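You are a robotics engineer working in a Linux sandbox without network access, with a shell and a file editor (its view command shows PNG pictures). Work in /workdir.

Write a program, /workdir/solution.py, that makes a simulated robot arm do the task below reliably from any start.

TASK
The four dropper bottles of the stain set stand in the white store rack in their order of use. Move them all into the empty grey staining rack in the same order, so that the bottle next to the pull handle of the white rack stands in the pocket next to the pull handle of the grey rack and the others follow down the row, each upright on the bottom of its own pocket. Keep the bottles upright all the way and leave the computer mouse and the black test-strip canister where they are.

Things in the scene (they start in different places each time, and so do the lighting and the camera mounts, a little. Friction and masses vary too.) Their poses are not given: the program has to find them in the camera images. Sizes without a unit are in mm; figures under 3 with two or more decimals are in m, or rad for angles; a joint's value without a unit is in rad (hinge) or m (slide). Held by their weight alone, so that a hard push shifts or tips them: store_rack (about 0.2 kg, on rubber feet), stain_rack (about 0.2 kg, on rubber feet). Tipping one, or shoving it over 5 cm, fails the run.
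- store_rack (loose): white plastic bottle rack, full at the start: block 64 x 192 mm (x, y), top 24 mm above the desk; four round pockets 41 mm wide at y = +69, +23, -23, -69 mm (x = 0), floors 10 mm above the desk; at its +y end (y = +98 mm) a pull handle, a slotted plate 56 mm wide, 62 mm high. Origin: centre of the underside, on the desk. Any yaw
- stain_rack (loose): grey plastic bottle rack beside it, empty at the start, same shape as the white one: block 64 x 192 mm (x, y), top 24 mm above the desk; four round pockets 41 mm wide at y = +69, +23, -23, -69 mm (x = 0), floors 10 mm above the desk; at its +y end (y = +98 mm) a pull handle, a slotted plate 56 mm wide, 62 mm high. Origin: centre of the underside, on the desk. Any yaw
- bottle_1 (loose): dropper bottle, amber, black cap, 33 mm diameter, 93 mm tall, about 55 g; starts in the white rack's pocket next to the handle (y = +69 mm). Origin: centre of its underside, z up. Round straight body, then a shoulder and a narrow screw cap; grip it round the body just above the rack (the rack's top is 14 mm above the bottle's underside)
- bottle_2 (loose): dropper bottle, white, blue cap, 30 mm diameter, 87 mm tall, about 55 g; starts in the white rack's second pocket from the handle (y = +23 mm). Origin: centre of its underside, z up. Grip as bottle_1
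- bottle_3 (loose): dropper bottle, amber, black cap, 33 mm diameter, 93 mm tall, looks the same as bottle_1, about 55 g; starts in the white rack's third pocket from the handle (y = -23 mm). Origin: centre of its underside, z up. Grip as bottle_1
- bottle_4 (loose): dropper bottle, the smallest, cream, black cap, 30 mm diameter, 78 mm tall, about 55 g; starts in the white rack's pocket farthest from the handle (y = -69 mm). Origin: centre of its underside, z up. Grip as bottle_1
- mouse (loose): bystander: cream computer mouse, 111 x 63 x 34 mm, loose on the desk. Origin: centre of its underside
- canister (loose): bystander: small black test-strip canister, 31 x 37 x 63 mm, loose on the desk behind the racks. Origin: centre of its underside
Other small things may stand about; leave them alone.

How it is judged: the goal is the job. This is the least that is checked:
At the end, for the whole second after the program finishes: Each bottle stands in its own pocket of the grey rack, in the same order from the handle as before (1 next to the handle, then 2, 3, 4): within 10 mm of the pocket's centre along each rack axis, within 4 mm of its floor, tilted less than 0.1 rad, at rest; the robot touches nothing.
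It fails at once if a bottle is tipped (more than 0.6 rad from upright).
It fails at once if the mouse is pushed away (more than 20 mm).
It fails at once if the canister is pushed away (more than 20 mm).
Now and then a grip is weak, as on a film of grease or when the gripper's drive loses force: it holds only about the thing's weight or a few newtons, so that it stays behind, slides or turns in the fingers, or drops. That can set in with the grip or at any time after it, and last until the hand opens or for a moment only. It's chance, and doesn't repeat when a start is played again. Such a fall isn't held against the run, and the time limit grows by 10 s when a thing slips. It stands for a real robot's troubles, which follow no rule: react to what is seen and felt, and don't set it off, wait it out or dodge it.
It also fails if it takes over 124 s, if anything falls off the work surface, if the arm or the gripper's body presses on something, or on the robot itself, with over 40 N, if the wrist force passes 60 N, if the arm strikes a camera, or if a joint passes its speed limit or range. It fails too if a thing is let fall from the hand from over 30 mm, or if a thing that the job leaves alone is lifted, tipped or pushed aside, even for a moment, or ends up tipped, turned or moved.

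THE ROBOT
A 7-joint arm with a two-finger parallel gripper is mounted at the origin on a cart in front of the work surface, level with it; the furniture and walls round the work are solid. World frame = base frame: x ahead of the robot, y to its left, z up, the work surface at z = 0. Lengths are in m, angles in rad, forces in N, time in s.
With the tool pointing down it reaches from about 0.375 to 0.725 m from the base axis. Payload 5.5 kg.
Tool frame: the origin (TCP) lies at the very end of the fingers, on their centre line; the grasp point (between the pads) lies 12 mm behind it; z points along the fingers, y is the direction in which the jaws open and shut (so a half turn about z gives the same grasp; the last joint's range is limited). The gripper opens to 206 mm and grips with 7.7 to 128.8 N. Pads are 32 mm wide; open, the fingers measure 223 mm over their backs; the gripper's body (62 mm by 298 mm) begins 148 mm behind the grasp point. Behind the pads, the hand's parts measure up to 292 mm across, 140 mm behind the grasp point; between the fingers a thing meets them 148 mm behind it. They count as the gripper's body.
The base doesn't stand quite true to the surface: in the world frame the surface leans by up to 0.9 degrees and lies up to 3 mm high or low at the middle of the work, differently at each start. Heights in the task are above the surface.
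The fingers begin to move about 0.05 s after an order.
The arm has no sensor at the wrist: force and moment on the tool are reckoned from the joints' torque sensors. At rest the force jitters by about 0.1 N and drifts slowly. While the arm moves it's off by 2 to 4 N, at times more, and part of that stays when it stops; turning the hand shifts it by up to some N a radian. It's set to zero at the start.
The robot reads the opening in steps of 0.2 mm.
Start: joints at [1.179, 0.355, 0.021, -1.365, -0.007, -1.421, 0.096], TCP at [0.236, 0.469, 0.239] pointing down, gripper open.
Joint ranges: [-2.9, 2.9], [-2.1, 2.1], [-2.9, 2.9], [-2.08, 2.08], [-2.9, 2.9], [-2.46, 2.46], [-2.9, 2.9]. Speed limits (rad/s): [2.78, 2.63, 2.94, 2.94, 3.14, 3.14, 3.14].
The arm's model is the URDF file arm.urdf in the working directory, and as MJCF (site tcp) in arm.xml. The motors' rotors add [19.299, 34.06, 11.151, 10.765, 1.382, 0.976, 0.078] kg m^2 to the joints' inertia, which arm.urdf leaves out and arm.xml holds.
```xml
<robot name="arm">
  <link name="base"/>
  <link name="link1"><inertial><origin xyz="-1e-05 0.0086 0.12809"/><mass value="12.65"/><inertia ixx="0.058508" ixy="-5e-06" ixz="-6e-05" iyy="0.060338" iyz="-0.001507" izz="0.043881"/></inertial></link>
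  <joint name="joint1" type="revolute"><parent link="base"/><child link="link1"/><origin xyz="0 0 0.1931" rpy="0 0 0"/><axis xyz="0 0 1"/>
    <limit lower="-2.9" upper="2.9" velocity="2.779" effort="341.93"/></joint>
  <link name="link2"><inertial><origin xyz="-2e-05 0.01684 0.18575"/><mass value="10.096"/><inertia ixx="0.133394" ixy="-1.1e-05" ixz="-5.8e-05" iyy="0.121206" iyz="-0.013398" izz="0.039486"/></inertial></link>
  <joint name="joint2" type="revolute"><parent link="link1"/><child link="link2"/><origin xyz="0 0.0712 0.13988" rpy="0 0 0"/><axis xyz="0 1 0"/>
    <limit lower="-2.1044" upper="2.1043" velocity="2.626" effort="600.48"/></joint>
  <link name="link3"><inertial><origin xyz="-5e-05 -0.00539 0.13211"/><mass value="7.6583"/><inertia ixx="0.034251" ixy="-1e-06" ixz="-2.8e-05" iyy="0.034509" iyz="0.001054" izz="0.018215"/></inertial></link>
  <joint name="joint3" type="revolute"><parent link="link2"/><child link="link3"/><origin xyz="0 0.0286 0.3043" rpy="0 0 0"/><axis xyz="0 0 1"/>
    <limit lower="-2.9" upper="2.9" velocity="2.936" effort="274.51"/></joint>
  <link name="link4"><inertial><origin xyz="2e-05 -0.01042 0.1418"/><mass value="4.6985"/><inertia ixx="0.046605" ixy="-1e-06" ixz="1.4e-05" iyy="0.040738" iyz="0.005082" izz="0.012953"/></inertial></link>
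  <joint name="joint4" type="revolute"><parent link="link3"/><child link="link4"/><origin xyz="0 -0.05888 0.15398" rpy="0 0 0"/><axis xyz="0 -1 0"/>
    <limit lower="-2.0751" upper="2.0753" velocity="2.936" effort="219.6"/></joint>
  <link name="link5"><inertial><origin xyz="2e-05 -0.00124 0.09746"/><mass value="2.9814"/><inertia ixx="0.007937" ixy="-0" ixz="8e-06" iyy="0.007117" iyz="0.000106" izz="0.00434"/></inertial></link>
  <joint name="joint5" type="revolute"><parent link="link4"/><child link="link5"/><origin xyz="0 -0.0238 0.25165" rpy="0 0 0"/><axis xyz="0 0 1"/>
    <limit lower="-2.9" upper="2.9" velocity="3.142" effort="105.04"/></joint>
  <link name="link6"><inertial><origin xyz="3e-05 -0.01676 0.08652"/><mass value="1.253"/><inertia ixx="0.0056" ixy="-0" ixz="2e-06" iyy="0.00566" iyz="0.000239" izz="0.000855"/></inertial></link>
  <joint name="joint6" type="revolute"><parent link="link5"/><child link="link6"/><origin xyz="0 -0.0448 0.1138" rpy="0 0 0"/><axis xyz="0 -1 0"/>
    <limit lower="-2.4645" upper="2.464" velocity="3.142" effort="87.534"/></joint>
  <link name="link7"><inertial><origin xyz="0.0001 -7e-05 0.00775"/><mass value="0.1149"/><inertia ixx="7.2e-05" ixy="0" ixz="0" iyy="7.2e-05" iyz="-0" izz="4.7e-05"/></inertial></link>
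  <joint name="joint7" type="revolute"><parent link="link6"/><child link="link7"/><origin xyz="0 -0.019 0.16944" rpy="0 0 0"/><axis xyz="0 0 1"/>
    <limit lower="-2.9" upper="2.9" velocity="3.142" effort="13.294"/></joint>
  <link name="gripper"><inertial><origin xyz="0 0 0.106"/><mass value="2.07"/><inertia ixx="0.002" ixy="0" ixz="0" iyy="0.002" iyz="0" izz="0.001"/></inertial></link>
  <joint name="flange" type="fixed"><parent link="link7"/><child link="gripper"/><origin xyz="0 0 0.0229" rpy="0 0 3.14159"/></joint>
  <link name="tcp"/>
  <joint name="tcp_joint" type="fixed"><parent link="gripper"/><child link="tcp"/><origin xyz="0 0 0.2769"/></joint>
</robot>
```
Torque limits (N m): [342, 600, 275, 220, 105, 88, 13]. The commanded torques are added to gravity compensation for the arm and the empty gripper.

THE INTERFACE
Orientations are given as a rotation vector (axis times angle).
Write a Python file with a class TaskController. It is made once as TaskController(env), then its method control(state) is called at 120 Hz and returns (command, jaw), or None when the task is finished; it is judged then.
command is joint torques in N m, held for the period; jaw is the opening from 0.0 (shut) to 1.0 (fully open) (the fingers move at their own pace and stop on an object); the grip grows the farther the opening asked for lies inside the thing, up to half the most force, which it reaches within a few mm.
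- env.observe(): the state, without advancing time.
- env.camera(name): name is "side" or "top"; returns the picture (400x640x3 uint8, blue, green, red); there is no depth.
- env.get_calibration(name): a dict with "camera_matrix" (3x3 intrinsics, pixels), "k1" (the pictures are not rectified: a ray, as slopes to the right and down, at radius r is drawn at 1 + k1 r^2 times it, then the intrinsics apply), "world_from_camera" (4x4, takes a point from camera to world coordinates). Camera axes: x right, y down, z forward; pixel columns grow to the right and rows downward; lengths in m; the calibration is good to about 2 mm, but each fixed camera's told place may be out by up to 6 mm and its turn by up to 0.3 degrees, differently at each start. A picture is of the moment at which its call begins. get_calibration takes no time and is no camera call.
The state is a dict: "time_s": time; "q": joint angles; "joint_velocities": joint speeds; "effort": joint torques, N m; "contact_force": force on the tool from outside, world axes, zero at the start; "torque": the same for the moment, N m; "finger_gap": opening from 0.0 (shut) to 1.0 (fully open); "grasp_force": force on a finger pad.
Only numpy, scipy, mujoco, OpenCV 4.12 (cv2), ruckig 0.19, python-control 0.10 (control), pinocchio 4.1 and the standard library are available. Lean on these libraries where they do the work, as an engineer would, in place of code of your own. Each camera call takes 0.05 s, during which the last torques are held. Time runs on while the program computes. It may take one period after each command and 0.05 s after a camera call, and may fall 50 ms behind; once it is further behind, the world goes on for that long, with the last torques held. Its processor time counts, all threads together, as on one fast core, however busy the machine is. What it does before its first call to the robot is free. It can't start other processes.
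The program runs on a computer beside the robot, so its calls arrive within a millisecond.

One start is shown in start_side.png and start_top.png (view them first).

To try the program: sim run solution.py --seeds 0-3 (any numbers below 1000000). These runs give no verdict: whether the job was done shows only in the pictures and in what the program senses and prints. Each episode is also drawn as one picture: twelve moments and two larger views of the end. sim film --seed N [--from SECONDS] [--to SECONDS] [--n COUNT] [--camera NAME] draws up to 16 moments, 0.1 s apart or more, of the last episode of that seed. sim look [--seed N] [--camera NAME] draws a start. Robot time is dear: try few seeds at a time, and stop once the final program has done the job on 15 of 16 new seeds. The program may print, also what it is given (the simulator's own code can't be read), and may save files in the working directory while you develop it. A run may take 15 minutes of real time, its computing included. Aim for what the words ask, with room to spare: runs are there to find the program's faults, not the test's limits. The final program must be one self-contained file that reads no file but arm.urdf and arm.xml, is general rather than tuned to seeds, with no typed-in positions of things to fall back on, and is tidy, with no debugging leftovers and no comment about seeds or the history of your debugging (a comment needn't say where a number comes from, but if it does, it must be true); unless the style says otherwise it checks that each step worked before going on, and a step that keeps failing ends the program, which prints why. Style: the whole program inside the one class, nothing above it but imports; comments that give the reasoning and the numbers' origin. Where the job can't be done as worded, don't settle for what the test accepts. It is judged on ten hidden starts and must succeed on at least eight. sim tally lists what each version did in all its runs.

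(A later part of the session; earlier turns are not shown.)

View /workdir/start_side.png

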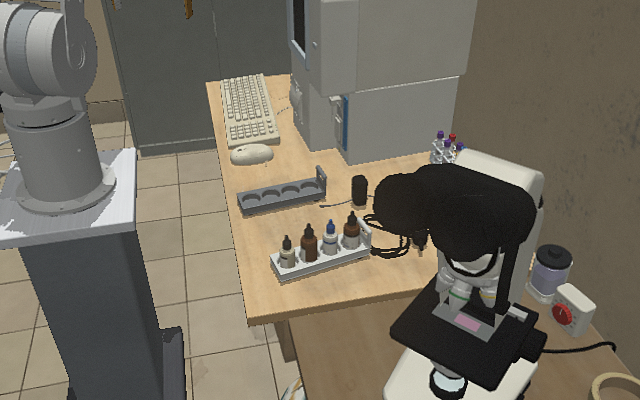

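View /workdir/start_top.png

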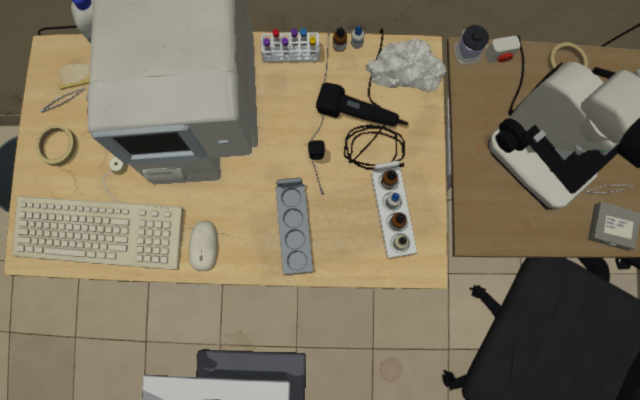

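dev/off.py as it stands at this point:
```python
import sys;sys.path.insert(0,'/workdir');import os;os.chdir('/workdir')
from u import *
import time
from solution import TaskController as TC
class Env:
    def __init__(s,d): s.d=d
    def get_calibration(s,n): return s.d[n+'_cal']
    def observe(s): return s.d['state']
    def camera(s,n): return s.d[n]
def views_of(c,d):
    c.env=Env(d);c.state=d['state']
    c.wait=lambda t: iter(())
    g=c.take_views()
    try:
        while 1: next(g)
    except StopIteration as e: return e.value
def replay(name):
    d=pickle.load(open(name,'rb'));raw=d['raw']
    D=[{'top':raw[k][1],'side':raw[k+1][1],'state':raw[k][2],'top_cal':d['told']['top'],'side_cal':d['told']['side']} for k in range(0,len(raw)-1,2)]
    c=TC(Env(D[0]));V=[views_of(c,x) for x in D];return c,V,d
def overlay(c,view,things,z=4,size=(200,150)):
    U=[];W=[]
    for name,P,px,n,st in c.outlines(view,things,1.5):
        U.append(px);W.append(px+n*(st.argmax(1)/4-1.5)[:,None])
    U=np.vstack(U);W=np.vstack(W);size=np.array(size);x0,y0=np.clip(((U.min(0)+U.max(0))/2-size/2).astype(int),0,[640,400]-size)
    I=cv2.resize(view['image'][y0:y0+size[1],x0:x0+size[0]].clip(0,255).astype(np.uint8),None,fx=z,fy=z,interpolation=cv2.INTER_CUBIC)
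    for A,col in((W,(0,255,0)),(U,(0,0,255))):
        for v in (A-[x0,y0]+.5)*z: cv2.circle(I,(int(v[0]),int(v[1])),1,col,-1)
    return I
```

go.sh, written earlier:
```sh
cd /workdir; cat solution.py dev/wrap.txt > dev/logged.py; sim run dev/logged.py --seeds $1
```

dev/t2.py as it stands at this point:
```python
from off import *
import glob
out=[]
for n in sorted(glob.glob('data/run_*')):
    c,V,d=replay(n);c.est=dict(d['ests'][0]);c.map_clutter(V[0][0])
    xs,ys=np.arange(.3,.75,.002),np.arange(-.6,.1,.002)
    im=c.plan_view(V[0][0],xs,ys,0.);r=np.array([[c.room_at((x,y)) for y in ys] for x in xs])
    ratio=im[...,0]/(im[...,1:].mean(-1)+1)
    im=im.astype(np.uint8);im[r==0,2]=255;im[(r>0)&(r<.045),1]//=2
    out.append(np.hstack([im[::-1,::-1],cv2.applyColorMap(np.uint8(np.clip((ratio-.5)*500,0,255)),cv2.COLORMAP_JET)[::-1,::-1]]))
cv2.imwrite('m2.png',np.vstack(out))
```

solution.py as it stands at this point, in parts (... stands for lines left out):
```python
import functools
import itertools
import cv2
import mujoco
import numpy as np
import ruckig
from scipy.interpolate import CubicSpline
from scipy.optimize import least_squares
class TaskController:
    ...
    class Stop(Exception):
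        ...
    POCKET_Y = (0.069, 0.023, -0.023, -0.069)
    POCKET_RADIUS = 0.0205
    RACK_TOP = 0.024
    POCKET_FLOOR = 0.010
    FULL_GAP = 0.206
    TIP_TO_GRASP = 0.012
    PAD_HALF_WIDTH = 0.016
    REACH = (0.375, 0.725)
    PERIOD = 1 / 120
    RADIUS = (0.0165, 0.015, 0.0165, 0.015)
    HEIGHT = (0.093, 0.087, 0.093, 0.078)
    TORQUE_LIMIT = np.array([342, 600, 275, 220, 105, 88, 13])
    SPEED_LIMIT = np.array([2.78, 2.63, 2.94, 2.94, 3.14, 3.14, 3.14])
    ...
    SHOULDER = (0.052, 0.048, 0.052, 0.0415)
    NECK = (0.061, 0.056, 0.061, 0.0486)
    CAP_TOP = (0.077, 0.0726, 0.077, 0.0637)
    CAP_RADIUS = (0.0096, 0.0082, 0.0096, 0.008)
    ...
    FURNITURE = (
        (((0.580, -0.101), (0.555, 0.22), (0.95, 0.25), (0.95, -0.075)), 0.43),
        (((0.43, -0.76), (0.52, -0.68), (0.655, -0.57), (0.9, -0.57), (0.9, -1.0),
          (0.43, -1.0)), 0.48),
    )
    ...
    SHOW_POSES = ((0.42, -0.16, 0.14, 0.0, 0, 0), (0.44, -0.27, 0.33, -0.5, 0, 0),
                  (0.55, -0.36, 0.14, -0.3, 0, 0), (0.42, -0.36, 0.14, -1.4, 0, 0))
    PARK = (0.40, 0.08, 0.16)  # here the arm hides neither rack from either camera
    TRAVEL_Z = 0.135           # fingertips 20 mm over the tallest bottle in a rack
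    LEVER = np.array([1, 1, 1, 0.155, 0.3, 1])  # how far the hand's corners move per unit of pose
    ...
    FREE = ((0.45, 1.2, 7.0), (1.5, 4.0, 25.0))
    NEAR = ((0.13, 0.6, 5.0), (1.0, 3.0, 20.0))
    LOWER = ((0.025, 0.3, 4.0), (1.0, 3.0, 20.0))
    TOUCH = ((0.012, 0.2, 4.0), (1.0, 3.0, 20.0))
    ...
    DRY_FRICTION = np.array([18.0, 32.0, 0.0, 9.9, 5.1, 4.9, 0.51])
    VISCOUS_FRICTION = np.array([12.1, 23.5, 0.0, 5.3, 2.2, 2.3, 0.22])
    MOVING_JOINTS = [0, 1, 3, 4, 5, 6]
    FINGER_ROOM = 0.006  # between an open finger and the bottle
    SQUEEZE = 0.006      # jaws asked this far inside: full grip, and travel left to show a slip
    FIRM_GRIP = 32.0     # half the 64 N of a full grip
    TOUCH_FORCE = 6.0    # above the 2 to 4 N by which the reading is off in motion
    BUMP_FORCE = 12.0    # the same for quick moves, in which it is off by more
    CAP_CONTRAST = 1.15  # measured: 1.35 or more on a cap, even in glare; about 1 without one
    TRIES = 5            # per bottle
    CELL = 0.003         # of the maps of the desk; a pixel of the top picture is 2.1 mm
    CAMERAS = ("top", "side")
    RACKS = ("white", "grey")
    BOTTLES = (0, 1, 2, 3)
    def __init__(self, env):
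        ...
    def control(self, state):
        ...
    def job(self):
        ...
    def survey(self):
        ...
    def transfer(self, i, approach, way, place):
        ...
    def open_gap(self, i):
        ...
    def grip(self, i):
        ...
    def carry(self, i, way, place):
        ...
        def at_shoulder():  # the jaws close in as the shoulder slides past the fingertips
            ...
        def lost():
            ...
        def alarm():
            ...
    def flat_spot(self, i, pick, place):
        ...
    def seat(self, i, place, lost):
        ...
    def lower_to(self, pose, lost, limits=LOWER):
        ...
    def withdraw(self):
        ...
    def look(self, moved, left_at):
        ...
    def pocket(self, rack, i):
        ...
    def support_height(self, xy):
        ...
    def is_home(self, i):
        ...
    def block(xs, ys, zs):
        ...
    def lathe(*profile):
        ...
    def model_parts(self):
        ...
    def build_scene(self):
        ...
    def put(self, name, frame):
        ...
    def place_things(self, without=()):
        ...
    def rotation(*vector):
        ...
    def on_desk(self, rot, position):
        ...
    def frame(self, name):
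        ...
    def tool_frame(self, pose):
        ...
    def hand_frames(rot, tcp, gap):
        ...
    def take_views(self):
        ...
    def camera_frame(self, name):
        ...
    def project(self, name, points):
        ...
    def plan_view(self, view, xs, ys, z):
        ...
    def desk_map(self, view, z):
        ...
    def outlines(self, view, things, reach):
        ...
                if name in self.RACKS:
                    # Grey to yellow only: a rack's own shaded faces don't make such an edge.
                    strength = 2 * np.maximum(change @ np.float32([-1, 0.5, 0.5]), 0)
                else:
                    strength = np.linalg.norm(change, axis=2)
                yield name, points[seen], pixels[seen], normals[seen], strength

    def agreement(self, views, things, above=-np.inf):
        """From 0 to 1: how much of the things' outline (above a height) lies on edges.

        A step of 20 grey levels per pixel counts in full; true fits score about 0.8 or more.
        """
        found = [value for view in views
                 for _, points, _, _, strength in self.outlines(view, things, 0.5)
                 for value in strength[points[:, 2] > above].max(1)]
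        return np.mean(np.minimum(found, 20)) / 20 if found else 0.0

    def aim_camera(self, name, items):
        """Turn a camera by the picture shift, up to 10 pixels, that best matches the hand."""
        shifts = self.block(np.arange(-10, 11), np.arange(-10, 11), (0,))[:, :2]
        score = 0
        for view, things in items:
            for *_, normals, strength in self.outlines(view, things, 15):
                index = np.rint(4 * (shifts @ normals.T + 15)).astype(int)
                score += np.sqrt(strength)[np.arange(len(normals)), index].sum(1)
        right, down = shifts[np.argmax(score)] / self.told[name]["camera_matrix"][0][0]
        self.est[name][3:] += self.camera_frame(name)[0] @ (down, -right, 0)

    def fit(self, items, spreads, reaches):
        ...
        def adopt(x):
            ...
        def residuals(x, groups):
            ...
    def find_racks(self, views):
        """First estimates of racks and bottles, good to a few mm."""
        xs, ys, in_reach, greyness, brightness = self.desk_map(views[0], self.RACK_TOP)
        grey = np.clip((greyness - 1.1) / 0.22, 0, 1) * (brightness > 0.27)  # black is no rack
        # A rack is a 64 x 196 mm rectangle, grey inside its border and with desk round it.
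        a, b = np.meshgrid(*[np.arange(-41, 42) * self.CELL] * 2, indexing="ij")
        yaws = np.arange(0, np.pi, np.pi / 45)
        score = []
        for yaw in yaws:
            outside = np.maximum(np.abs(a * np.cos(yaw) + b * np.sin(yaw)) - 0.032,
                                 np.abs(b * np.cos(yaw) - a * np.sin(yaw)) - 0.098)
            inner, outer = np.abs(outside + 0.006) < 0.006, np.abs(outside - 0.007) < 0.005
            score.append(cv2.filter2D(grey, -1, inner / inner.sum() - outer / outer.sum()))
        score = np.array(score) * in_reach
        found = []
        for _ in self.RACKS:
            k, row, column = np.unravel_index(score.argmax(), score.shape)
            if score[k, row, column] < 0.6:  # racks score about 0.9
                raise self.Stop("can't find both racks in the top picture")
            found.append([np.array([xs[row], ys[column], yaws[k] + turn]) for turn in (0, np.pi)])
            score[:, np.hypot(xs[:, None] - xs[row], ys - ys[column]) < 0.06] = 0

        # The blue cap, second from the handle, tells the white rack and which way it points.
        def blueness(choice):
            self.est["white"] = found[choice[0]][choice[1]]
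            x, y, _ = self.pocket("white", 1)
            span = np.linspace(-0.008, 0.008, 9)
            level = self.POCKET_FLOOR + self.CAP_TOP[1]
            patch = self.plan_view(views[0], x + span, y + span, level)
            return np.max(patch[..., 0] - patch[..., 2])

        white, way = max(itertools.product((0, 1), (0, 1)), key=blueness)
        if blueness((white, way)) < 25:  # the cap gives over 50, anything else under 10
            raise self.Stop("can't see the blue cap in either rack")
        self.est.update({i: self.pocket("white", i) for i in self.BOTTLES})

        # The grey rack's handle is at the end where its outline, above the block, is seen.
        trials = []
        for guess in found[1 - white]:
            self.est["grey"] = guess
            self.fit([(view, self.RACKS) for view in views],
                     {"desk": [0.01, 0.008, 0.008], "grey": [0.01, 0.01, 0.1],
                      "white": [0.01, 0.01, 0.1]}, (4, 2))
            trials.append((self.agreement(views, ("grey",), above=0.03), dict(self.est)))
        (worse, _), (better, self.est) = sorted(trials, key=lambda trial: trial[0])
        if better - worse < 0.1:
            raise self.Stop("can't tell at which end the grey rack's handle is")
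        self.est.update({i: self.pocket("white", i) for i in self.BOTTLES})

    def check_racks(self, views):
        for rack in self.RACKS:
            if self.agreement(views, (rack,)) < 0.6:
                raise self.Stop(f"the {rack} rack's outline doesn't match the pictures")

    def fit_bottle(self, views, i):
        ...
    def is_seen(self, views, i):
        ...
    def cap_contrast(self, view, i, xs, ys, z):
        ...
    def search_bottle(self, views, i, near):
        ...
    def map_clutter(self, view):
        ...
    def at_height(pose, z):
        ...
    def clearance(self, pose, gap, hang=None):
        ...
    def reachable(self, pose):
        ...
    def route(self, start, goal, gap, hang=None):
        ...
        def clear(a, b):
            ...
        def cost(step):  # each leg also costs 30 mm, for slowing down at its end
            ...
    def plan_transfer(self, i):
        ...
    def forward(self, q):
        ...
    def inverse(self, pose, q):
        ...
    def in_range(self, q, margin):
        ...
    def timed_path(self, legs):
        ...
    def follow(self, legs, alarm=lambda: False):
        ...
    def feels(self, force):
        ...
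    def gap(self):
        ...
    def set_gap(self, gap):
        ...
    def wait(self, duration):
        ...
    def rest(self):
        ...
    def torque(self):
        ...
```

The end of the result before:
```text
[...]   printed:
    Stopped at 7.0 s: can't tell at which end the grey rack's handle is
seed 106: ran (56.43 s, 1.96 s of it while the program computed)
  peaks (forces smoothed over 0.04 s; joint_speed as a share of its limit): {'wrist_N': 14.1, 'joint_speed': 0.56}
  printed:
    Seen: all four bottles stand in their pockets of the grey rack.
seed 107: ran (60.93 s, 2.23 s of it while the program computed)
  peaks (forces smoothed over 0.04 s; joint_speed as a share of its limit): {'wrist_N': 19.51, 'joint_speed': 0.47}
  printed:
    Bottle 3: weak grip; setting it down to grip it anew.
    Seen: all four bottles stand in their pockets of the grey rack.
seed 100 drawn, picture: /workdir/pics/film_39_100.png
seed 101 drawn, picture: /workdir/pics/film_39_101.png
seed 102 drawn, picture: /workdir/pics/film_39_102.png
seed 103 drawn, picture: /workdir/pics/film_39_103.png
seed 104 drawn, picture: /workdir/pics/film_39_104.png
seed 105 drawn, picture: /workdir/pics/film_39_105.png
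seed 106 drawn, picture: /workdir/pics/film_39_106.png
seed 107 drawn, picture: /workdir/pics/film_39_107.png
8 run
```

```bash
cd /workdir; bash dev/go.sh 105,102 | grep -v drawn; sim look --seed 105
```

```text
seed 105: ran (8.76 s, 0.36 s of it while the program computed)
  peaks (forces smoothed over 0.04 s; joint_speed as a share of its limit): {'wrist_N': 2.68, 'joint_speed': 0.43}
  printed:
    data/run_4371925411.pkl
    Stopped at 7.0 s: can't tell at which end the grey rack's handle is
seed 102: ran (68.01 s, 2.52 s of it while the program computed)
  peaks (forces smoothed over 0.04 s; joint_speed as a share of its limit): {'wrist_N': 18.32, 'joint_speed': 0.54}
  printed:
    data/run_4371881742.pkl
    t=7.0 W [ 0.499 -0.383  5.263] G [ 0.476 -0.164  0.108] desk [-2.2  3.4  0.4]
    t=7.9 b1 tilt 0.00 shift 9 dyaw 0.46 z 0.094 gap 31.5 F 64.4 | early 0.9 Fz 23.0 | in grey [-0.5 -0.6  1.7] racks moved [0.2, 0.1]
    t=18.8 b2 tilt 0.00 shift 0 dyaw 0.23 z 0.090 gap 28.7 F 64.4 | early 0.9 Fz 22.5 | in grey [-1.1 -0.5  1.5] racks moved [0.0, 0.1]
    t=30.3 b3 tilt 0.00 shift 0 dyaw 0.01 z 0.094 gap 31.5 F 64.4 | early 0.8 Fz 19.0 | in grey [ 0.1 -0.7  1. ] racks moved [0.1, 0.1]
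    Bottle 4: weak grip; setting it down to grip it anew.
    t=41.7 b4 tilt 0.00 shift 0 dyaw 0.01 z 0.084 gap 28.5 F 64.4 | early -2.5 Fz 0.0 WEAK 45.14-45.75 of 45.14-45.75 minF 2.3 | in grey [ -64.  -179.2   -0.6] racks moved [0.0, 0.1]
    Bottle 4: weak grip; setting it down to grip it anew.
    t=49.0 b4 tilt 0.00 shift 0 dyaw 0.01 z 0.084 gap 28.3 F 64.4 | early -2.5 Fz 0.0 WEAK 52.28-52.84 of 52.28-52.84 minF 2.9 | in grey [ -64.  -179.1   -0.6] racks moved [0.1, 0.0]
    t=56.1 b4 tilt 0.00 shift 0 dyaw 0.01 z 0.084 gap 28.5 F 64.4 | early 0.8 Fz 18.3 | in grey [-0.6  0.6  0.3] racks moved [0.1, 0.0]
    Seen: all four bottles stand in their pockets of the grey rack.
2 run
picture: /workdir/pics/look_7.png
```

```bash
cd /workdir/dev; cat > t9.py <<'E'
from off import *
c,V,d=replay('data/run_4371925411.pkl');it=iter(V)
def tv():
    return next(it)
    yield
c.take_views=tv;c.follow=lambda l:iter(());ag=c.agreement;ims=[]
def agree(v,th,**k):
    r=ag(v,th,**k)
    if k:
        print(r,c.est['grey'],[(ag([x],th,**k),sum((p[:,2]>.03).sum() for _,p,*_ in c.outlines(x,th,.5))) for x in v],ag(v,th))
        ims.append(np.hstack([overlay(c,x,c.RACKS,4,(230,170)) for x in v]))
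    return r
c.agreement=agree
try:
    for _ in c.survey(): pass
except c.Stop as e: print(e)
cv2.imwrite('m.png',np.vstack(ims))
E
python3 t9.py
```

View /workdir/m.png

```text
0.95709836 [ 0.4737 -0.16    3.0936] [(np.float32(0.9724371), np.int64(16)), (np.float32(0.7116787), np.int64(1))] 0.9100503
0.9742112 [ 0.4732 -0.1668  6.237 ] [(np.float32(1.0), np.int64(16)), (np.float32(0.95545566), np.int64(22))] 0.99355745
can't tell at which end the grey rack's handle is
```

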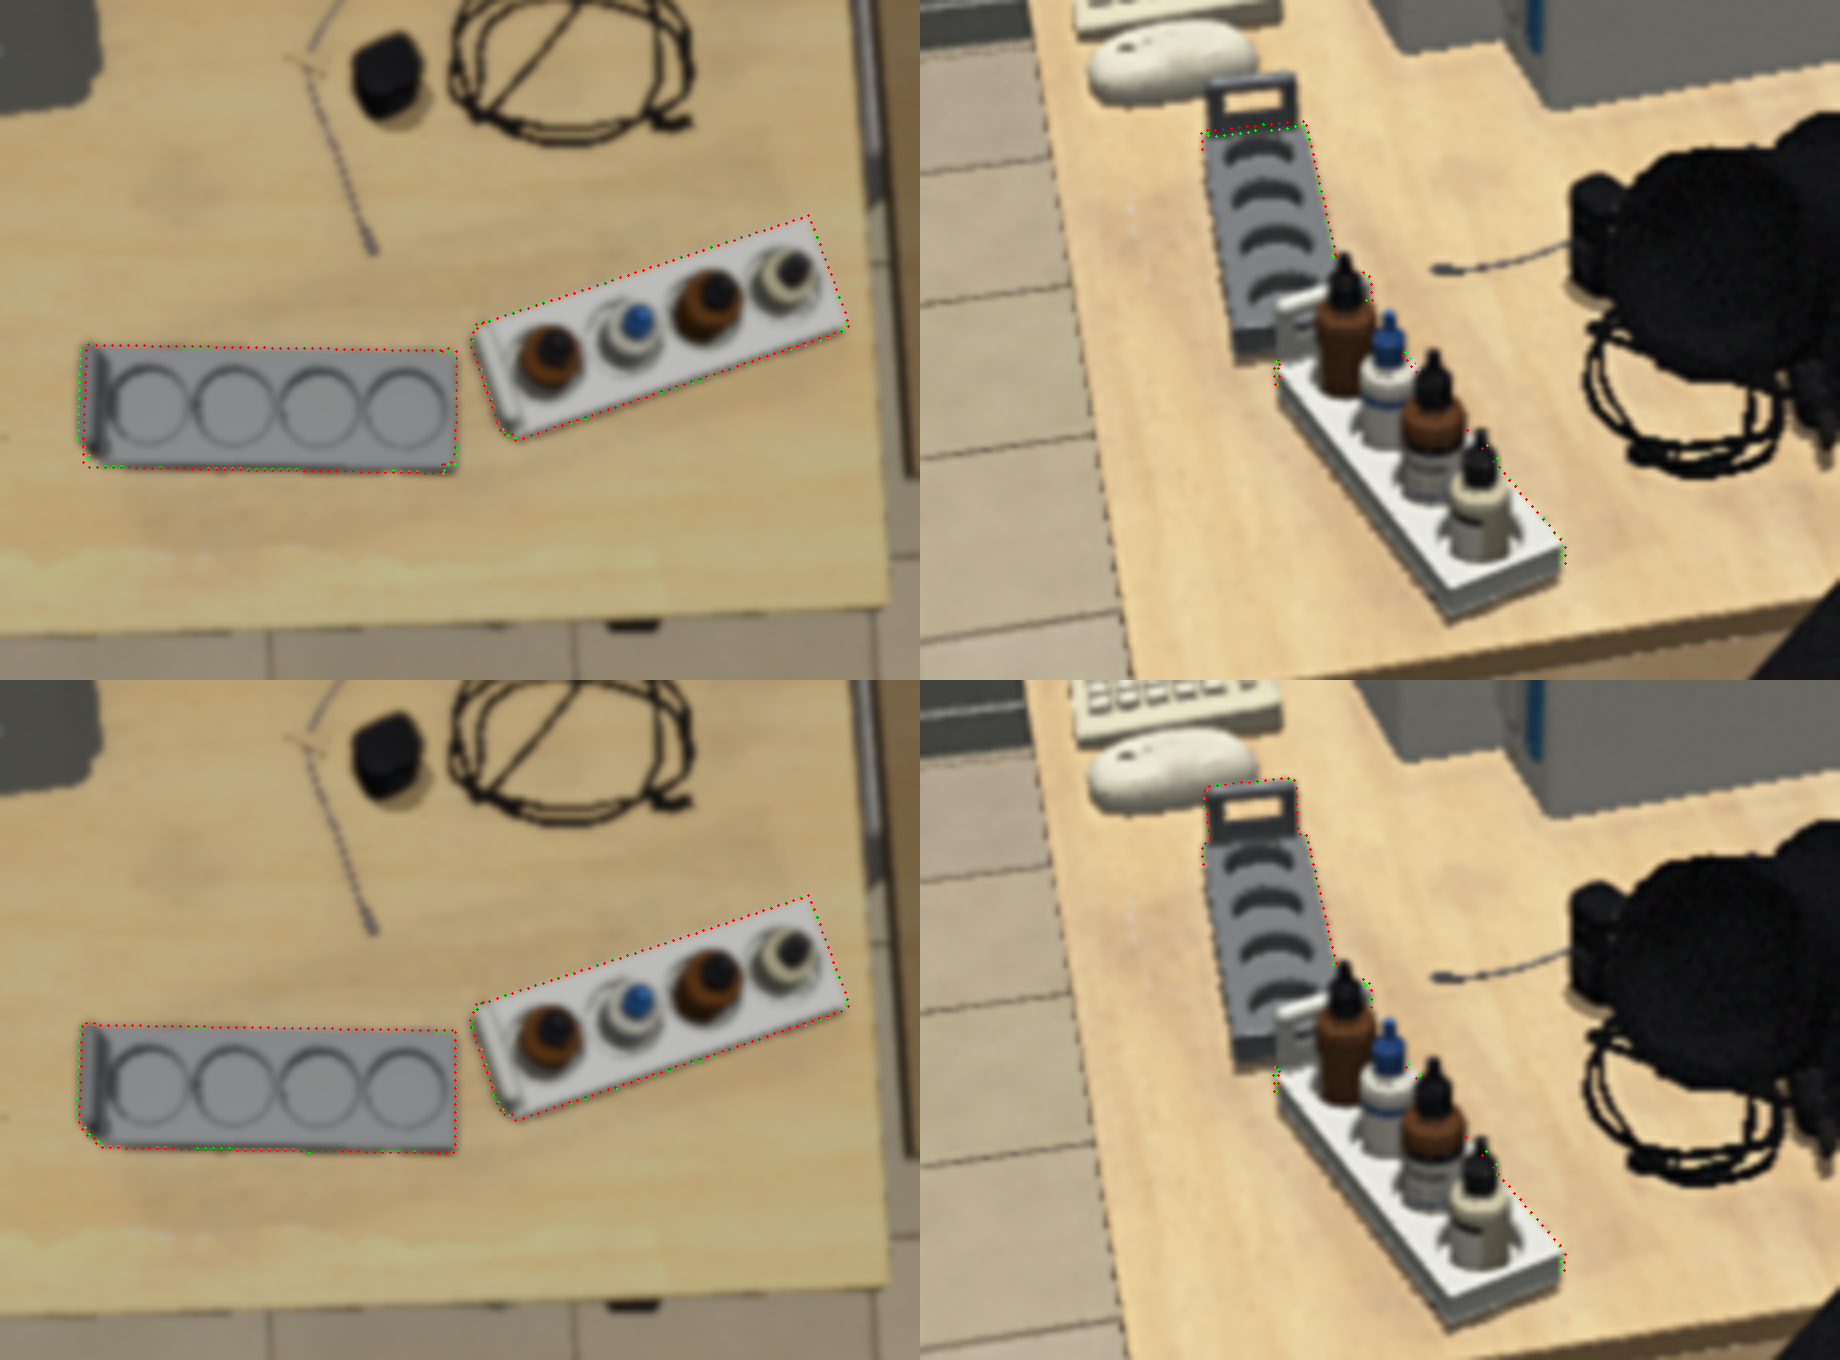

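```bash
cd /workdir/dev; cat > t10.py <<'E'
from off import *
import glob
from multiprocessing import Pool
def job(n):
    if isinstance(n,int): d=load(n);c=TC(Env(d));V=[views_of(c,d)]
    else: c,V,d=replay(n)
    it=iter(V)
    def tv():
        return next(it)
        yield
    c.take_views=tv;c.follow=lambda l:iter(());ag=c.agreement;out=[]
    def agree(v,th,**k):
        r=ag(v,th,**k)
        if k:
            f=[x for _,p,_,_,s in c.outlines(v[1],th,.5) for x in s[p[:,2]>.03].max(1)]
            rot,o=c.frame('grey');b=[]
            for rad in(.0195,.023):
                P=np.vstack([c.lathe((rad,.024))+(0,y,0) for y in c.POCKET_Y]);uv=c.project('top',P@rot.T+o).astype(np.float32)
                b.append(cv2.remap(v[0]['image'],uv[None],None,cv2.INTER_CUBIC)[0].mean(1))
            x=b[1]/b[0]-1
            out.append((np.sum(np.minimum(f,20)/20-.5),x.mean(),np.mean(x>0),np.median(x)))
        return r
    c.agreement=agree
    try:
        if isinstance(n,int): c.find_racks(V[0])
        else:
            for _ in c.survey(): pass
    except c.Stop as e: pass
    out.sort(key=lambda o:-o[1]);return np.array(out).T.ravel().round(3)
if __name__=='__main__':
    N=list(range(12))+sorted(glob.glob('data/run_*'))
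    for n,r in zip(N,Pool(4).map(job,N)): print(n,r)
E
OPENBLAS_NUM_THREADS=1 python3 t10.py
```

```text
0 [-9.056 -5.24   0.113  0.001  0.812  0.479  0.053 -0.009]
1 [-8.648 -5.484  0.168  0.035  0.688  0.552  0.038  0.006]
2 [ 2.914 -7.303  0.238 -0.039  0.896  0.406  0.178 -0.011]
3 [  7.    -10.657   0.112   0.027   0.562   0.479   0.067  -0.009]
4 [ 7.    -9.512  0.103  0.016  0.656  0.448  0.03  -0.014]
5 [  4.5   -10.633   0.182   0.046   0.854   0.5     0.14   -0.001]
6 [ 8.751 -4.795  0.1    0.031  0.552  0.458  0.077 -0.006]
7 [-5.452 -6.543  0.17  -0.003  0.771  0.521  0.103  0.023]
8 [10.5   -4.051  0.105  0.028  0.656  0.521  0.073  0.008]
9 [ -4.748 -11.036   0.244   0.026   0.76    0.521   0.08    0.007]
10 [ 6.917 -9.479  0.076  0.005  0.885  0.531  0.053  0.009]
11 [-0.852 -9.015  0.203  0.023  0.729  0.479  0.208 -0.005]
data/run_2665687284.pkl [12.5   -3.374  0.179  0.035  0.688  0.531  0.017  0.013]
data/run_2778389309.pkl [ 6.5   -9.366  0.204  0.02   0.719  0.427  0.212 -0.01 ]
data/run_2778399177.pkl [  6.5   -10.062   0.243   0.03    0.646   0.531   0.13    0.004]
data/run_2778399308.pkl [10.    -4.59   0.101  0.033  0.573  0.51   0.063  0.002]
data/run_2778399586.pkl [ 4.    -8.658  0.238 -0.04   0.865  0.417  0.185 -0.015]
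data/run_3197621549.pkl [10.    -4.511  0.111  0.022  0.688  0.479  0.093 -0.007]
data/run_3197633053.pkl [  6.    -10.306   0.157   0.053   0.677   0.51    0.111   0.019]
data/run_3197804440.pkl [ 9.    -0.197  0.162  0.015  0.802  0.51   0.139  0.01 ]
data/run_3197855966.pkl [  2.5   -11.442   0.116   0.035   0.719   0.562   0.059   0.021]
data/run_3283950281.pkl [ 7.    -6.918  0.2    0.01   0.635  0.469  0.08  -0.006]
data/run_3288491246.pkl [10.713 -2.62   0.114  0.019  0.604  0.552  0.014  0.003]
data/run_3300087327.pkl [ 4.    -2.544  0.091  0.011  0.583  0.552  0.05   0.024]
data/run_3314717235.pkl [ 4.     2.746  0.152 -0.038  0.615  0.438  0.095 -0.015]
data/run_3601733558.pkl [10.713 -2.62   0.114  0.019  0.604  0.552  0.014  0.003]
data/run_3602381829.pkl [  7.    -10.607   0.113   0.054   0.573   0.51    0.068   0.029]
data/run_3893927901.pkl [ 7.453 -3.288  0.165 -0.003  0.792  0.521  0.072  0.019]
data/run_3993409454.pkl [  4.5   -11.065   0.175   0.054   0.688   0.51    0.122   0.029]
data/run_4371881742.pkl [9.695 0.145 0.156 0.056 0.615 0.552 0.022 0.03 ]
data/run_4371925411.pkl [10.02   0.212  0.115  0.033  0.802  0.479  0.061 -0.009]
```

```bash
cd /workdir; python3 - <<'E'
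s=open('solution.py').read()
def rep(a,b):
    global s
    assert s.count(a)==1,(a,s.count(a)); s=s.replace(a,b)
a=s.index("    def agreement("); b=s.index("    def aim_camera(")
s=s[:a]+'''    def edge_scores(self, views, things, above=-np.inf):
        """For each point of the things' outline (above a height), from 0 to 1: is there an
        edge? A step of 20 grey levels per pixel counts in full."""
        found = [value for view in views
                 for _, points, _, _, strength in self.outlines(view, things, 0.5)
                 for value in strength[points[:, 2] > above].max(1)]
        return np.minimum(found, 20) / 20

    def agreement(self, views, things):
        """How much of the things' outline lies on edges: about 0.8 or more for a true fit."""
        scores = self.edge_scores(views, things)
        return scores.mean() if len(scores) else 0.0

'''+s[b:]
rep('''        # The grey rack's handle is at the end where its outline, above the block, is seen.
''','''        # The grey rack is fitted both ways round, to see which way has more to say for it.
''')
rep('''(self.agreement(views, ("grey",), above=0.03), dict(self.est))''','''(self.handle_evidence(*views), dict(self.est))''')
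rep("if better - worse < 0.1:","if better - worse < 2:")
rep('''    def check_racks(''','''    def handle_evidence(self, top, side):
        """How well the empty grey rack fits the way round it is now thought to stand.

        Turned the wrong way, its outline puts the pockets at least 5 mm off, and their rims
        miss the dark rings in the top picture. The handle itself shows in the side picture,
        unless it is in front of a rack. The weights give both cues a typical lead of 5 to 10.
        """
        rot, origin = self.frame("grey")
        brightness = []
        for radius in (self.POCKET_RADIUS + 0.0025, self.POCKET_RADIUS - 0.001):
            rims = np.array([self.lathe((radius, self.RACK_TOP)) + (0, y, 0) for y in self.POCKET_Y])
            pixels = self.project("top", rims @ rot.T + origin).astype(np.float32)
            brightness.append(cv2.remap(top["image"], pixels, None, cv2.INTER_CUBIC).mean(-1))
        rings = np.mean(brightness[0] / brightness[1]) - 1
        handle = np.sum(self.edge_scores([side], ("grey",), above=0.03) - 0.5)
        return 100 * rings + 0.5 * handle

    def check_racks(''')
s=s.replace('''            rims = np.array([self.lathe((radius, self.RACK_TOP)) + (0, y, 0) for y in self.POCKET_Y])
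''','''            rim = self.lathe((radius, self.RACK_TOP))
            rims = np.array([rim + (0, y, 0) for y in self.POCKET_Y])
''')
open('solution.py','w').write(s)
E
awk 'length>100{print FILENAME": "FNR}' solution.py; cd dev; cat > t11.py <<'E'
from off import *
import glob
from multiprocessing import Pool
def job(n):
    c,V,d=replay(n);it=iter(V)
    def tv():
        return next(it)
        yield
    c.take_views=tv;c.follow=lambda l:iter(());h=c.handle_evidence;o=[]
    c.handle_evidence=lambda *v:(o.append(h(*v)),o[-1])[1]
    for _ in c.survey(): pass
    return round(float(abs(o[0]-o[1])),1),round(float(c.est['grey'][2]-(d['ests'][0]['grey'][2] if d['ests'] else 0)),2)
if __name__=='__main__': print(Pool(4).map(job,sorted(glob.glob('data/run_*'))))
E
OPENBLAS_NUM_THREADS=1 python3 t11.py
```

```text
[(22.4, 0.0), (26.4, 0.0), (29.6, 0.0), (14.1, -0.0), (34.1, 0.0), (16.2, 0.0), (18.5, -0.0), (19.4, -0.0), (15.1, 0.0), (25.9, 0.0), (16.2, -0.0), (11.2, -0.0), (19.5, -0.0), (16.2, 0.0), (14.7, 0.0), (22.1, 0.0), (19.9, 0.0), (14.8, 0.0), (13.1, 6.24)]
```

```bash
cd /workdir; sed -i 's/The weights give both cues a typical lead of 5 to 10\./The weights give the two cues a similar say./' solution.py; sim run solution.py --seeds 105,200-206
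```

```text
seed 105: ran (56.39 s, 2.12 s of it while the program computed)
  peaks (forces smoothed over 0.04 s; joint_speed as a share of its limit): {'wrist_N': 18.02, 'joint_speed': 0.45}
  printed:
    Seen: all four bottles stand in their pockets of the grey rack.
seed 200: ran (51.34 s, 1.9 s of it while the program computed)
  peaks (forces smoothed over 0.04 s; joint_speed as a share of its limit): {'wrist_N': 16.64, 'joint_speed': 0.45}
  printed:
    Seen: all four bottles stand in their pockets of the grey rack.
seed 201: ran (73.22 s, 2.56 s of it while the program computed)
  peaks (forces smoothed over 0.04 s; joint_speed as a share of its limit): {'wrist_N': 18.2, 'joint_speed': 0.52}
  printed:
    Bottle 3: weak grip; setting it down to grip it anew.
    Bottle 3: weak grip; setting it down to grip it anew.
    Seen: all four bottles stand in their pockets of the grey rack.
seed 202: ran (51.71 s, 1.9 s of it while the program computed)
  peaks (forces smoothed over 0.04 s; joint_speed as a share of its limit): {'wrist_N': 18.13, 'joint_speed': 0.48}
  printed:
    Seen: all four bottles stand in their pockets of the grey rack.
seed 203: ran (52.24 s, 1.82 s of it while the program computed)
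  peaks (forces smoothed over 0.04 s; joint_speed as a share of its limit): {'wrist_N': 17.29, 'joint_speed': 0.52}
  printed:
    Seen: all four bottles stand in their pockets of the grey rack.
seed 204: ran (51.41 s, 1.86 s of it while the program computed)
  peaks (forces smoothed over 0.04 s; joint_speed as a share of its limit): {'wrist_N': 16.3, 'joint_speed': 0.44}
  printed:
    Seen: all four bottles stand in their pockets of the grey rack.
seed 205: ran (57.6 s, 1.98 s of it while the program computed)
  peaks (forces smoothed over 0.04 s; joint_speed as a share of its limit): {'wrist_N': 18.29, 'joint_speed': 0.57}
  printed:
    Seen: all four bottles stand in their pockets of the grey rack.
seed 206: ran (52.83 s, 1.9 s of it while the program computed)
  peaks (forces smoothed over 0.04 s; joint_speed as a share of its limit): {'wrist_N': 20.01, 'joint_speed': 0.55}
  printed:
    Seen: all four bottles stand in their pockets of the grey rack.
seed 105 drawn, picture: /workdir/pics/film_49_105.png
seed 200 drawn, picture: /workdir/pics/film_49_200.png
seed 201 drawn, picture: /workdir/pics/film_49_201.png
seed 202 drawn, picture: /workdir/pics/film_49_202.png
seed 203 drawn, picture: /workdir/pics/film_49_203.png
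seed 204 drawn, picture: /workdir/pics/film_49_204.png
seed 205 drawn, picture: /workdir/pics/film_49_205.png
seed 206 drawn, picture: /workdir/pics/film_49_206.png
8 run
```

```bash
cd /workdir; sim run solution.py --seeds 207-215; python3 - <<'E'
import cv2,glob,numpy as np
ims=[]
for s in range(200,216):
    im=cv2.imread(glob.glob(f'pics/film_*_{s}.png')[0])[675:]
    t=np.hstack([im[110:310,160:470],im[130:330,780:1010]]);cv2.putText(t,str(s),(3,15),0,.6,(0,0,255),2);ims.append(t)
for k in(0,1): cv2.imwrite(f'm{k+1}.png',cv2.resize(np.vstack([np.hstack(ims[i:i+2]) for i in range(8*k,8*k+8,2)]),None,fx=1.7,fy=1.7,interpolation=cv2.INTER_CUBIC))
E
```

View /workdir/m1.png

View /workdir/m2.png

```text
seed 207: ran (53.08 s, 1.93 s of it while the program computed)
  peaks (forces smoothed over 0.04 s; joint_speed as a share of its limit): {'wrist_N': 16.73, 'joint_speed': 0.45}
  printed:
    Seen: all four bottles stand in their pockets of the grey rack.
seed 208: ran (55.97 s, 2.06 s of it while the program computed)
  peaks (forces smoothed over 0.04 s; joint_speed as a share of its limit): {'wrist_N': 15.52, 'joint_speed': 0.49}
  printed:
    Seen: all four bottles stand in their pockets of the grey rack.
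seed 209: ran (61.13 s, 2.81 s of it while the program computed)
  peaks (forces smoothed over 0.04 s; joint_speed as a share of its limit): {'wrist_N': 16.99, 'joint_speed': 0.63}
  printed:
    Seen: all four bottles stand in their pockets of the grey rack.
seed 210: ran (54.06 s, 2.0 s of it while the program computed)
  peaks (forces smoothed over 0.04 s; joint_speed as a share of its limit): {'wrist_N': 18.02, 'joint_speed': 0.43}
  printed:
    Seen: all four bottles stand in their pockets of the grey rack.
seed 211: ran (54.9 s, 1.97 s of it while the program computed)
  peaks (forces smoothed over 0.04 s; joint_speed as a share of its limit): {'wrist_N': 17.25, 'joint_speed': 0.64}
  printed:
    Seen: all four bottles stand in their pockets of the grey rack.
seed 212: ran (64.0 s, 2.24 s of it while the program computed)
  peaks (forces smoothed over 0.04 s; joint_speed as a share of its limit): {'wrist_N': 13.9, 'joint_speed': 0.7}
  printed:
    Bottle 1: weak grip; setting it down to grip it anew.
    Seen: all four bottles stand in their pockets of the grey rack.
seed 213: ran (56.15 s, 2.0 s of it while the program computed)
  peaks (forces smoothed over 0.04 s; joint_speed as a share of its limit): {'wrist_N': 16.7, 'joint_speed': 0.58}
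  printed:
    Seen: all four bottles stand in their pockets of the grey rack.
seed 214: ran (59.37 s, 2.15 s of it while the program computed)
  peaks (forces smoothed over 0.04 s; joint_speed as a share of its limit): {'wrist_N': 18.08, 'joint_speed': 0.43}
  printed:
    Seen: all four bottles stand in their pockets of the grey rack.
seed 215: ran (64.68 s, 2.22 s of it while the program computed)
  peaks (forces smoothed over 0.04 s; joint_speed as a share of its limit): {'wrist_N': 19.39, 'joint_speed': 0.48}
  printed:
    Bottle 2: weak grip; setting it down to grip it anew.
    Seen: all four bottles stand in their pockets of the grey rack.
seed 207 drawn, picture: /workdir/pics/film_58_207.png
seed 208 drawn, picture: /workdir/pics/film_58_208.png
seed 209 drawn, picture: /workdir/pics/film_58_209.png
seed 210 drawn, picture: /workdir/pics/film_58_210.png
seed 211 drawn, picture: /workdir/pics/film_58_211.png
seed 212 drawn, picture: /workdir/pics/film_58_212.png
seed 213 drawn, picture: /workdir/pics/film_58_213.png
seed 214 drawn, picture: /workdir/pics/film_58_214.png
seed 215 drawn, picture: /workdir/pics/film_58_215.png
9 run
```

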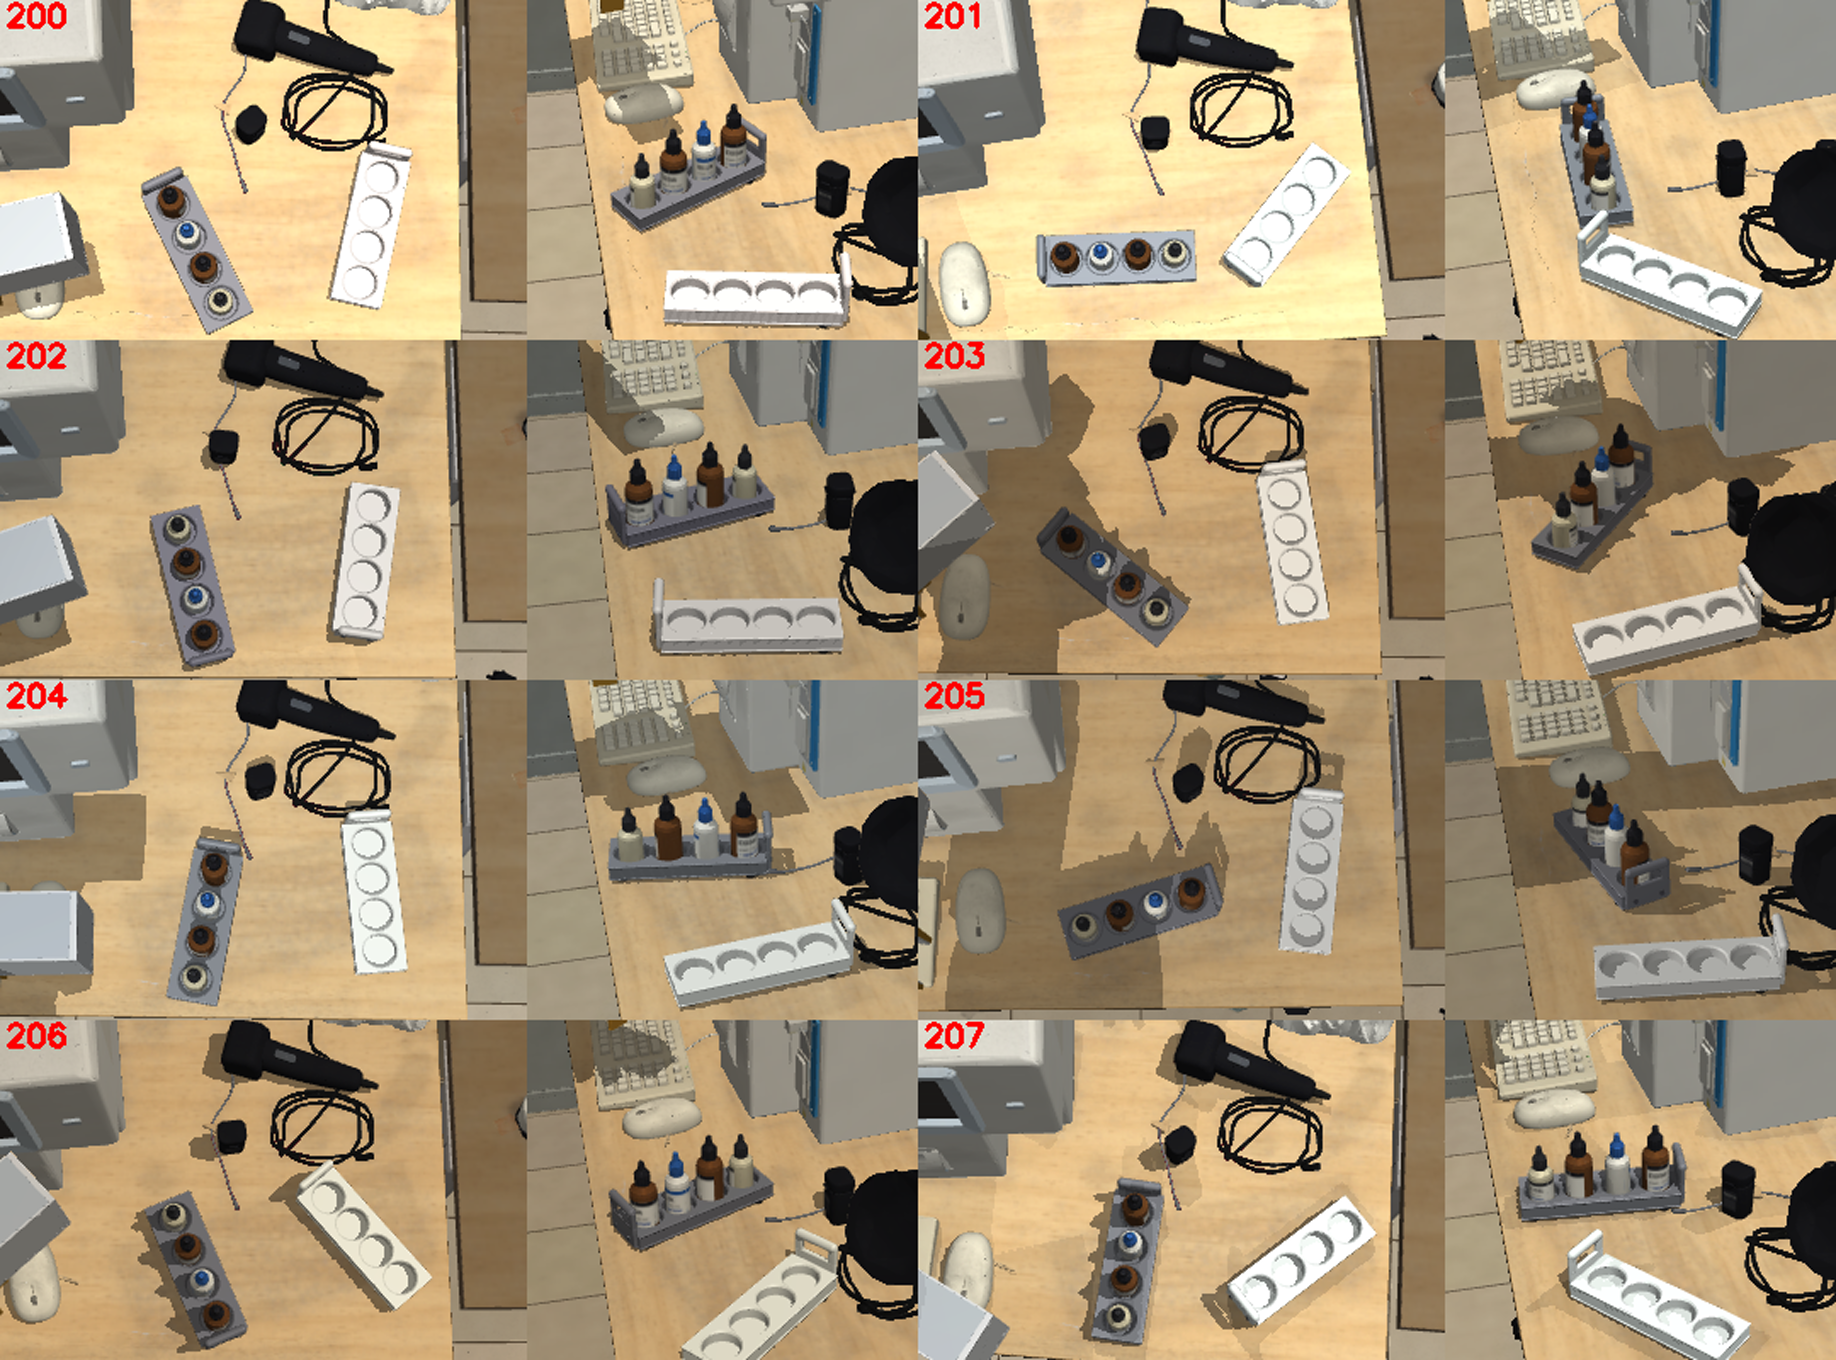

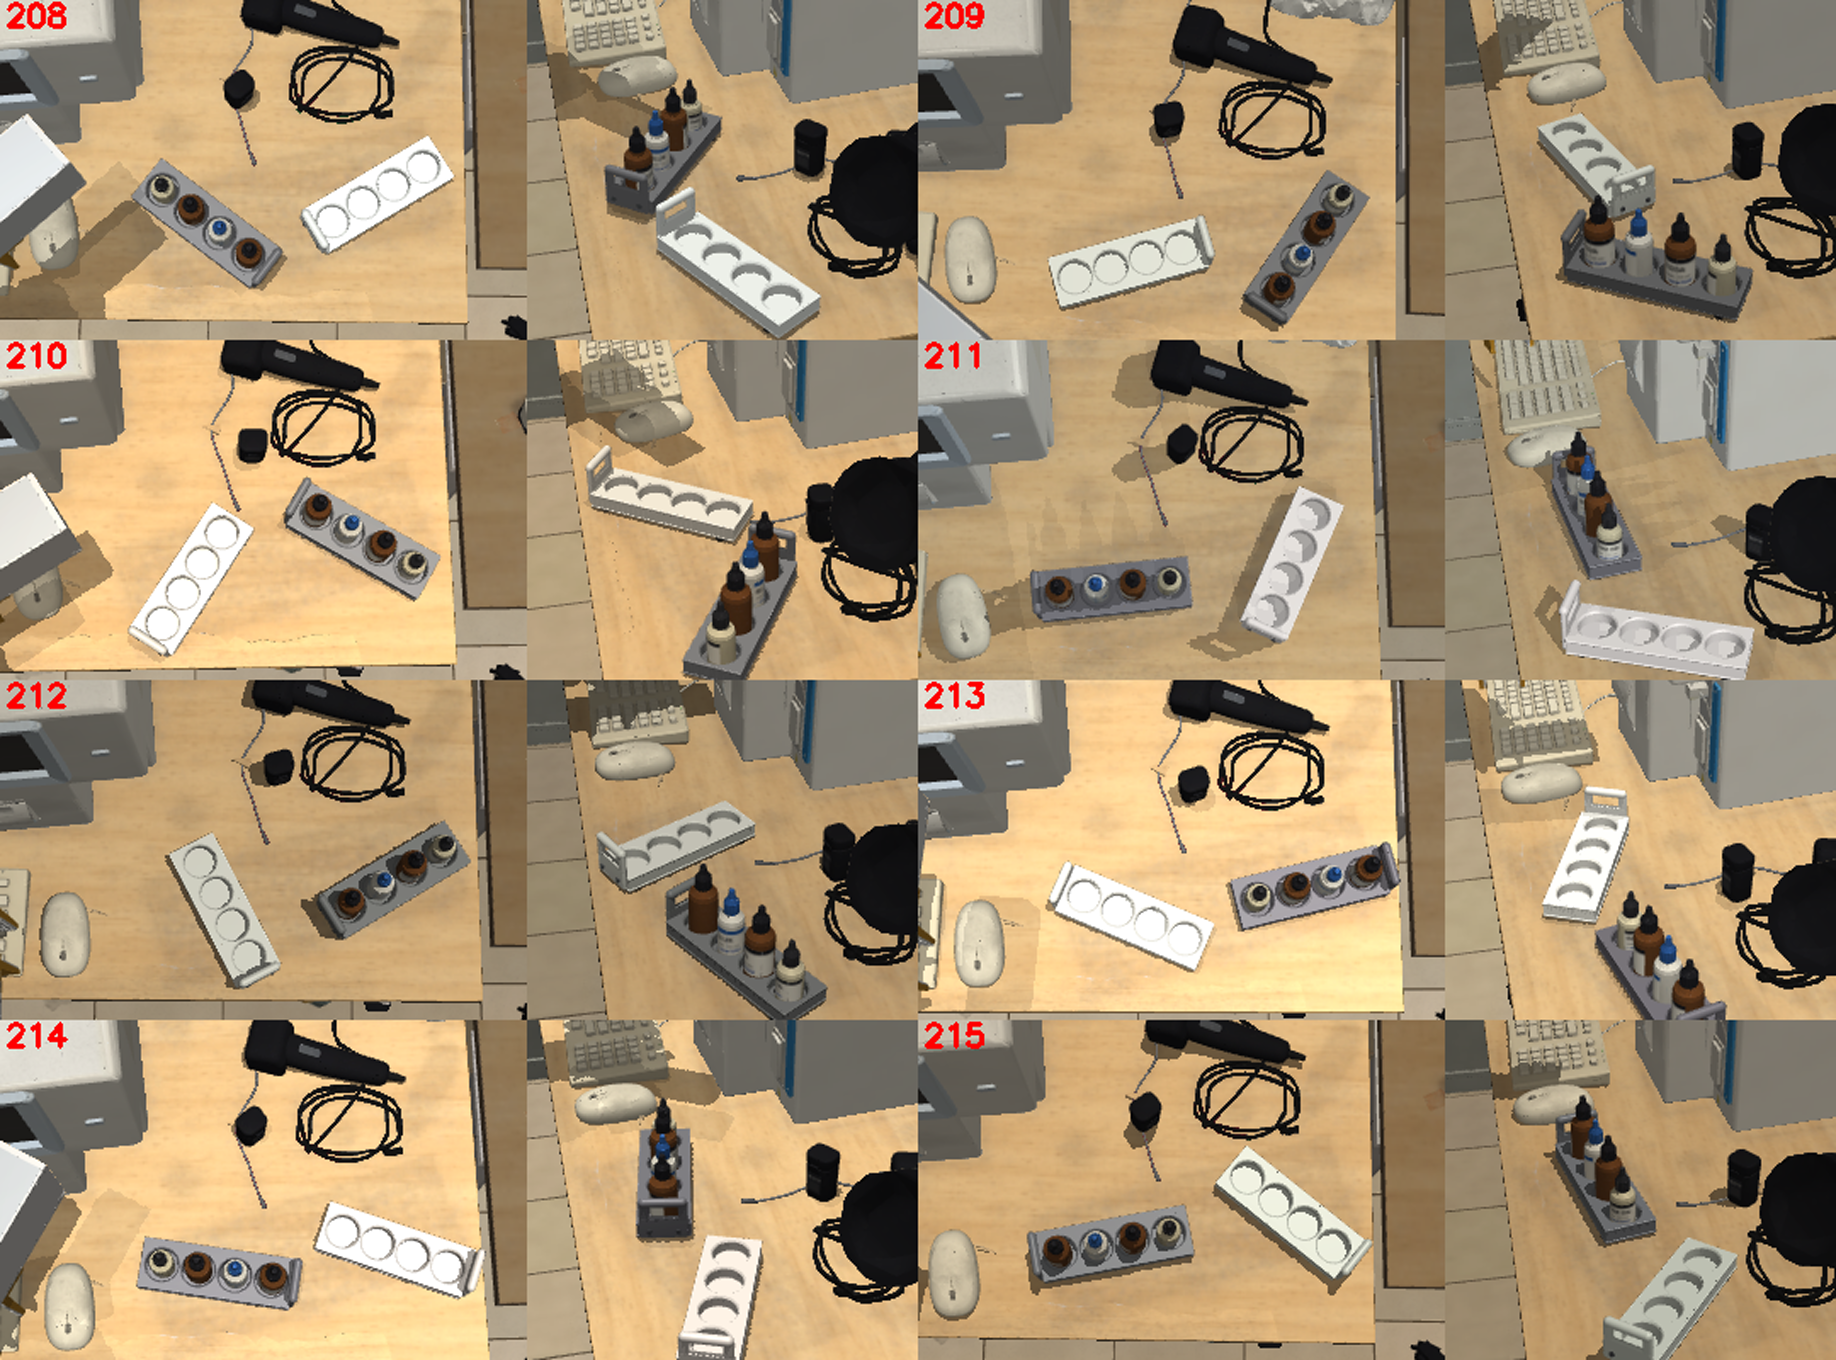

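```bash
cd /workdir; rm -f m.png m1.png m2.png; rm -rf __pycache__; sim tally | tail -30; grep -n -i 'seed\|debug\|pickle\|open(' solution.py; wc -l solution.py
```

```text
version 1, dev/cap.py: 12 runs, on seeds 0-11; peak wrist force 0 N, highest fall 0 mm, largest shift of a thing to be left alone 0 mm
version 2, dev/look.py: 1 runs, on seeds 0; peak wrist force 25 N, highest fall 0 mm, largest shift of a thing to be left alone 0 mm
version 3, dev/look.py: 1 runs, on seeds 0; peak wrist force 1 N, highest fall 0 mm, largest shift of a thing to be left alone 0 mm
version 4, dev/logged.py: 1 runs, on seeds 1; peak wrist force 16 N, highest fall 0 mm, largest shift of a thing to be left alone 0 mm
version 5, dev/logged.py: 4 runs, on seeds 2,6,9,11; peak wrist force 19 N, highest fall 0 mm, largest shift of a thing to be left alone 0 mm
version 6, dev/logged.py: 8 runs, on seeds 12-19; peak wrist force 29 N, highest fall 0 mm, largest shift of a thing to be left alone 0 mm
version 7, dev/faked.py: 2 runs, on seeds 3,17; peak wrist force 19 N, highest fall 0 mm, largest shift of a thing to be left alone 0 mm
version 8, dev/faked2.py: 1 runs, on seeds 7; peak wrist force 24 N, highest fall 0 mm, largest shift of a thing to be left alone 0 mm
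version 9, dev/tilted.py: 1 runs, on seeds 5; peak wrist force 13 N, highest fall 0 mm, largest shift of a thing to be left alone 0 mm
version 10, solution.py: 8 runs, on seeds 100-107; peak wrist force 28 N, highest fall 0 mm, largest shift of a thing to be left alone 0 mm
version 11, dev/logged.py: 2 runs, on seeds 102,105; peak wrist force 18 N, highest fall 0 mm, largest shift of a thing to be left alone 0 mm
version 12, solution.py as it stands: 17 runs, on seeds 105,200-215; peak wrist force 20 N, highest fall 0 mm, largest shift of a thing to be left alone 0 mm
992 solution.py
```

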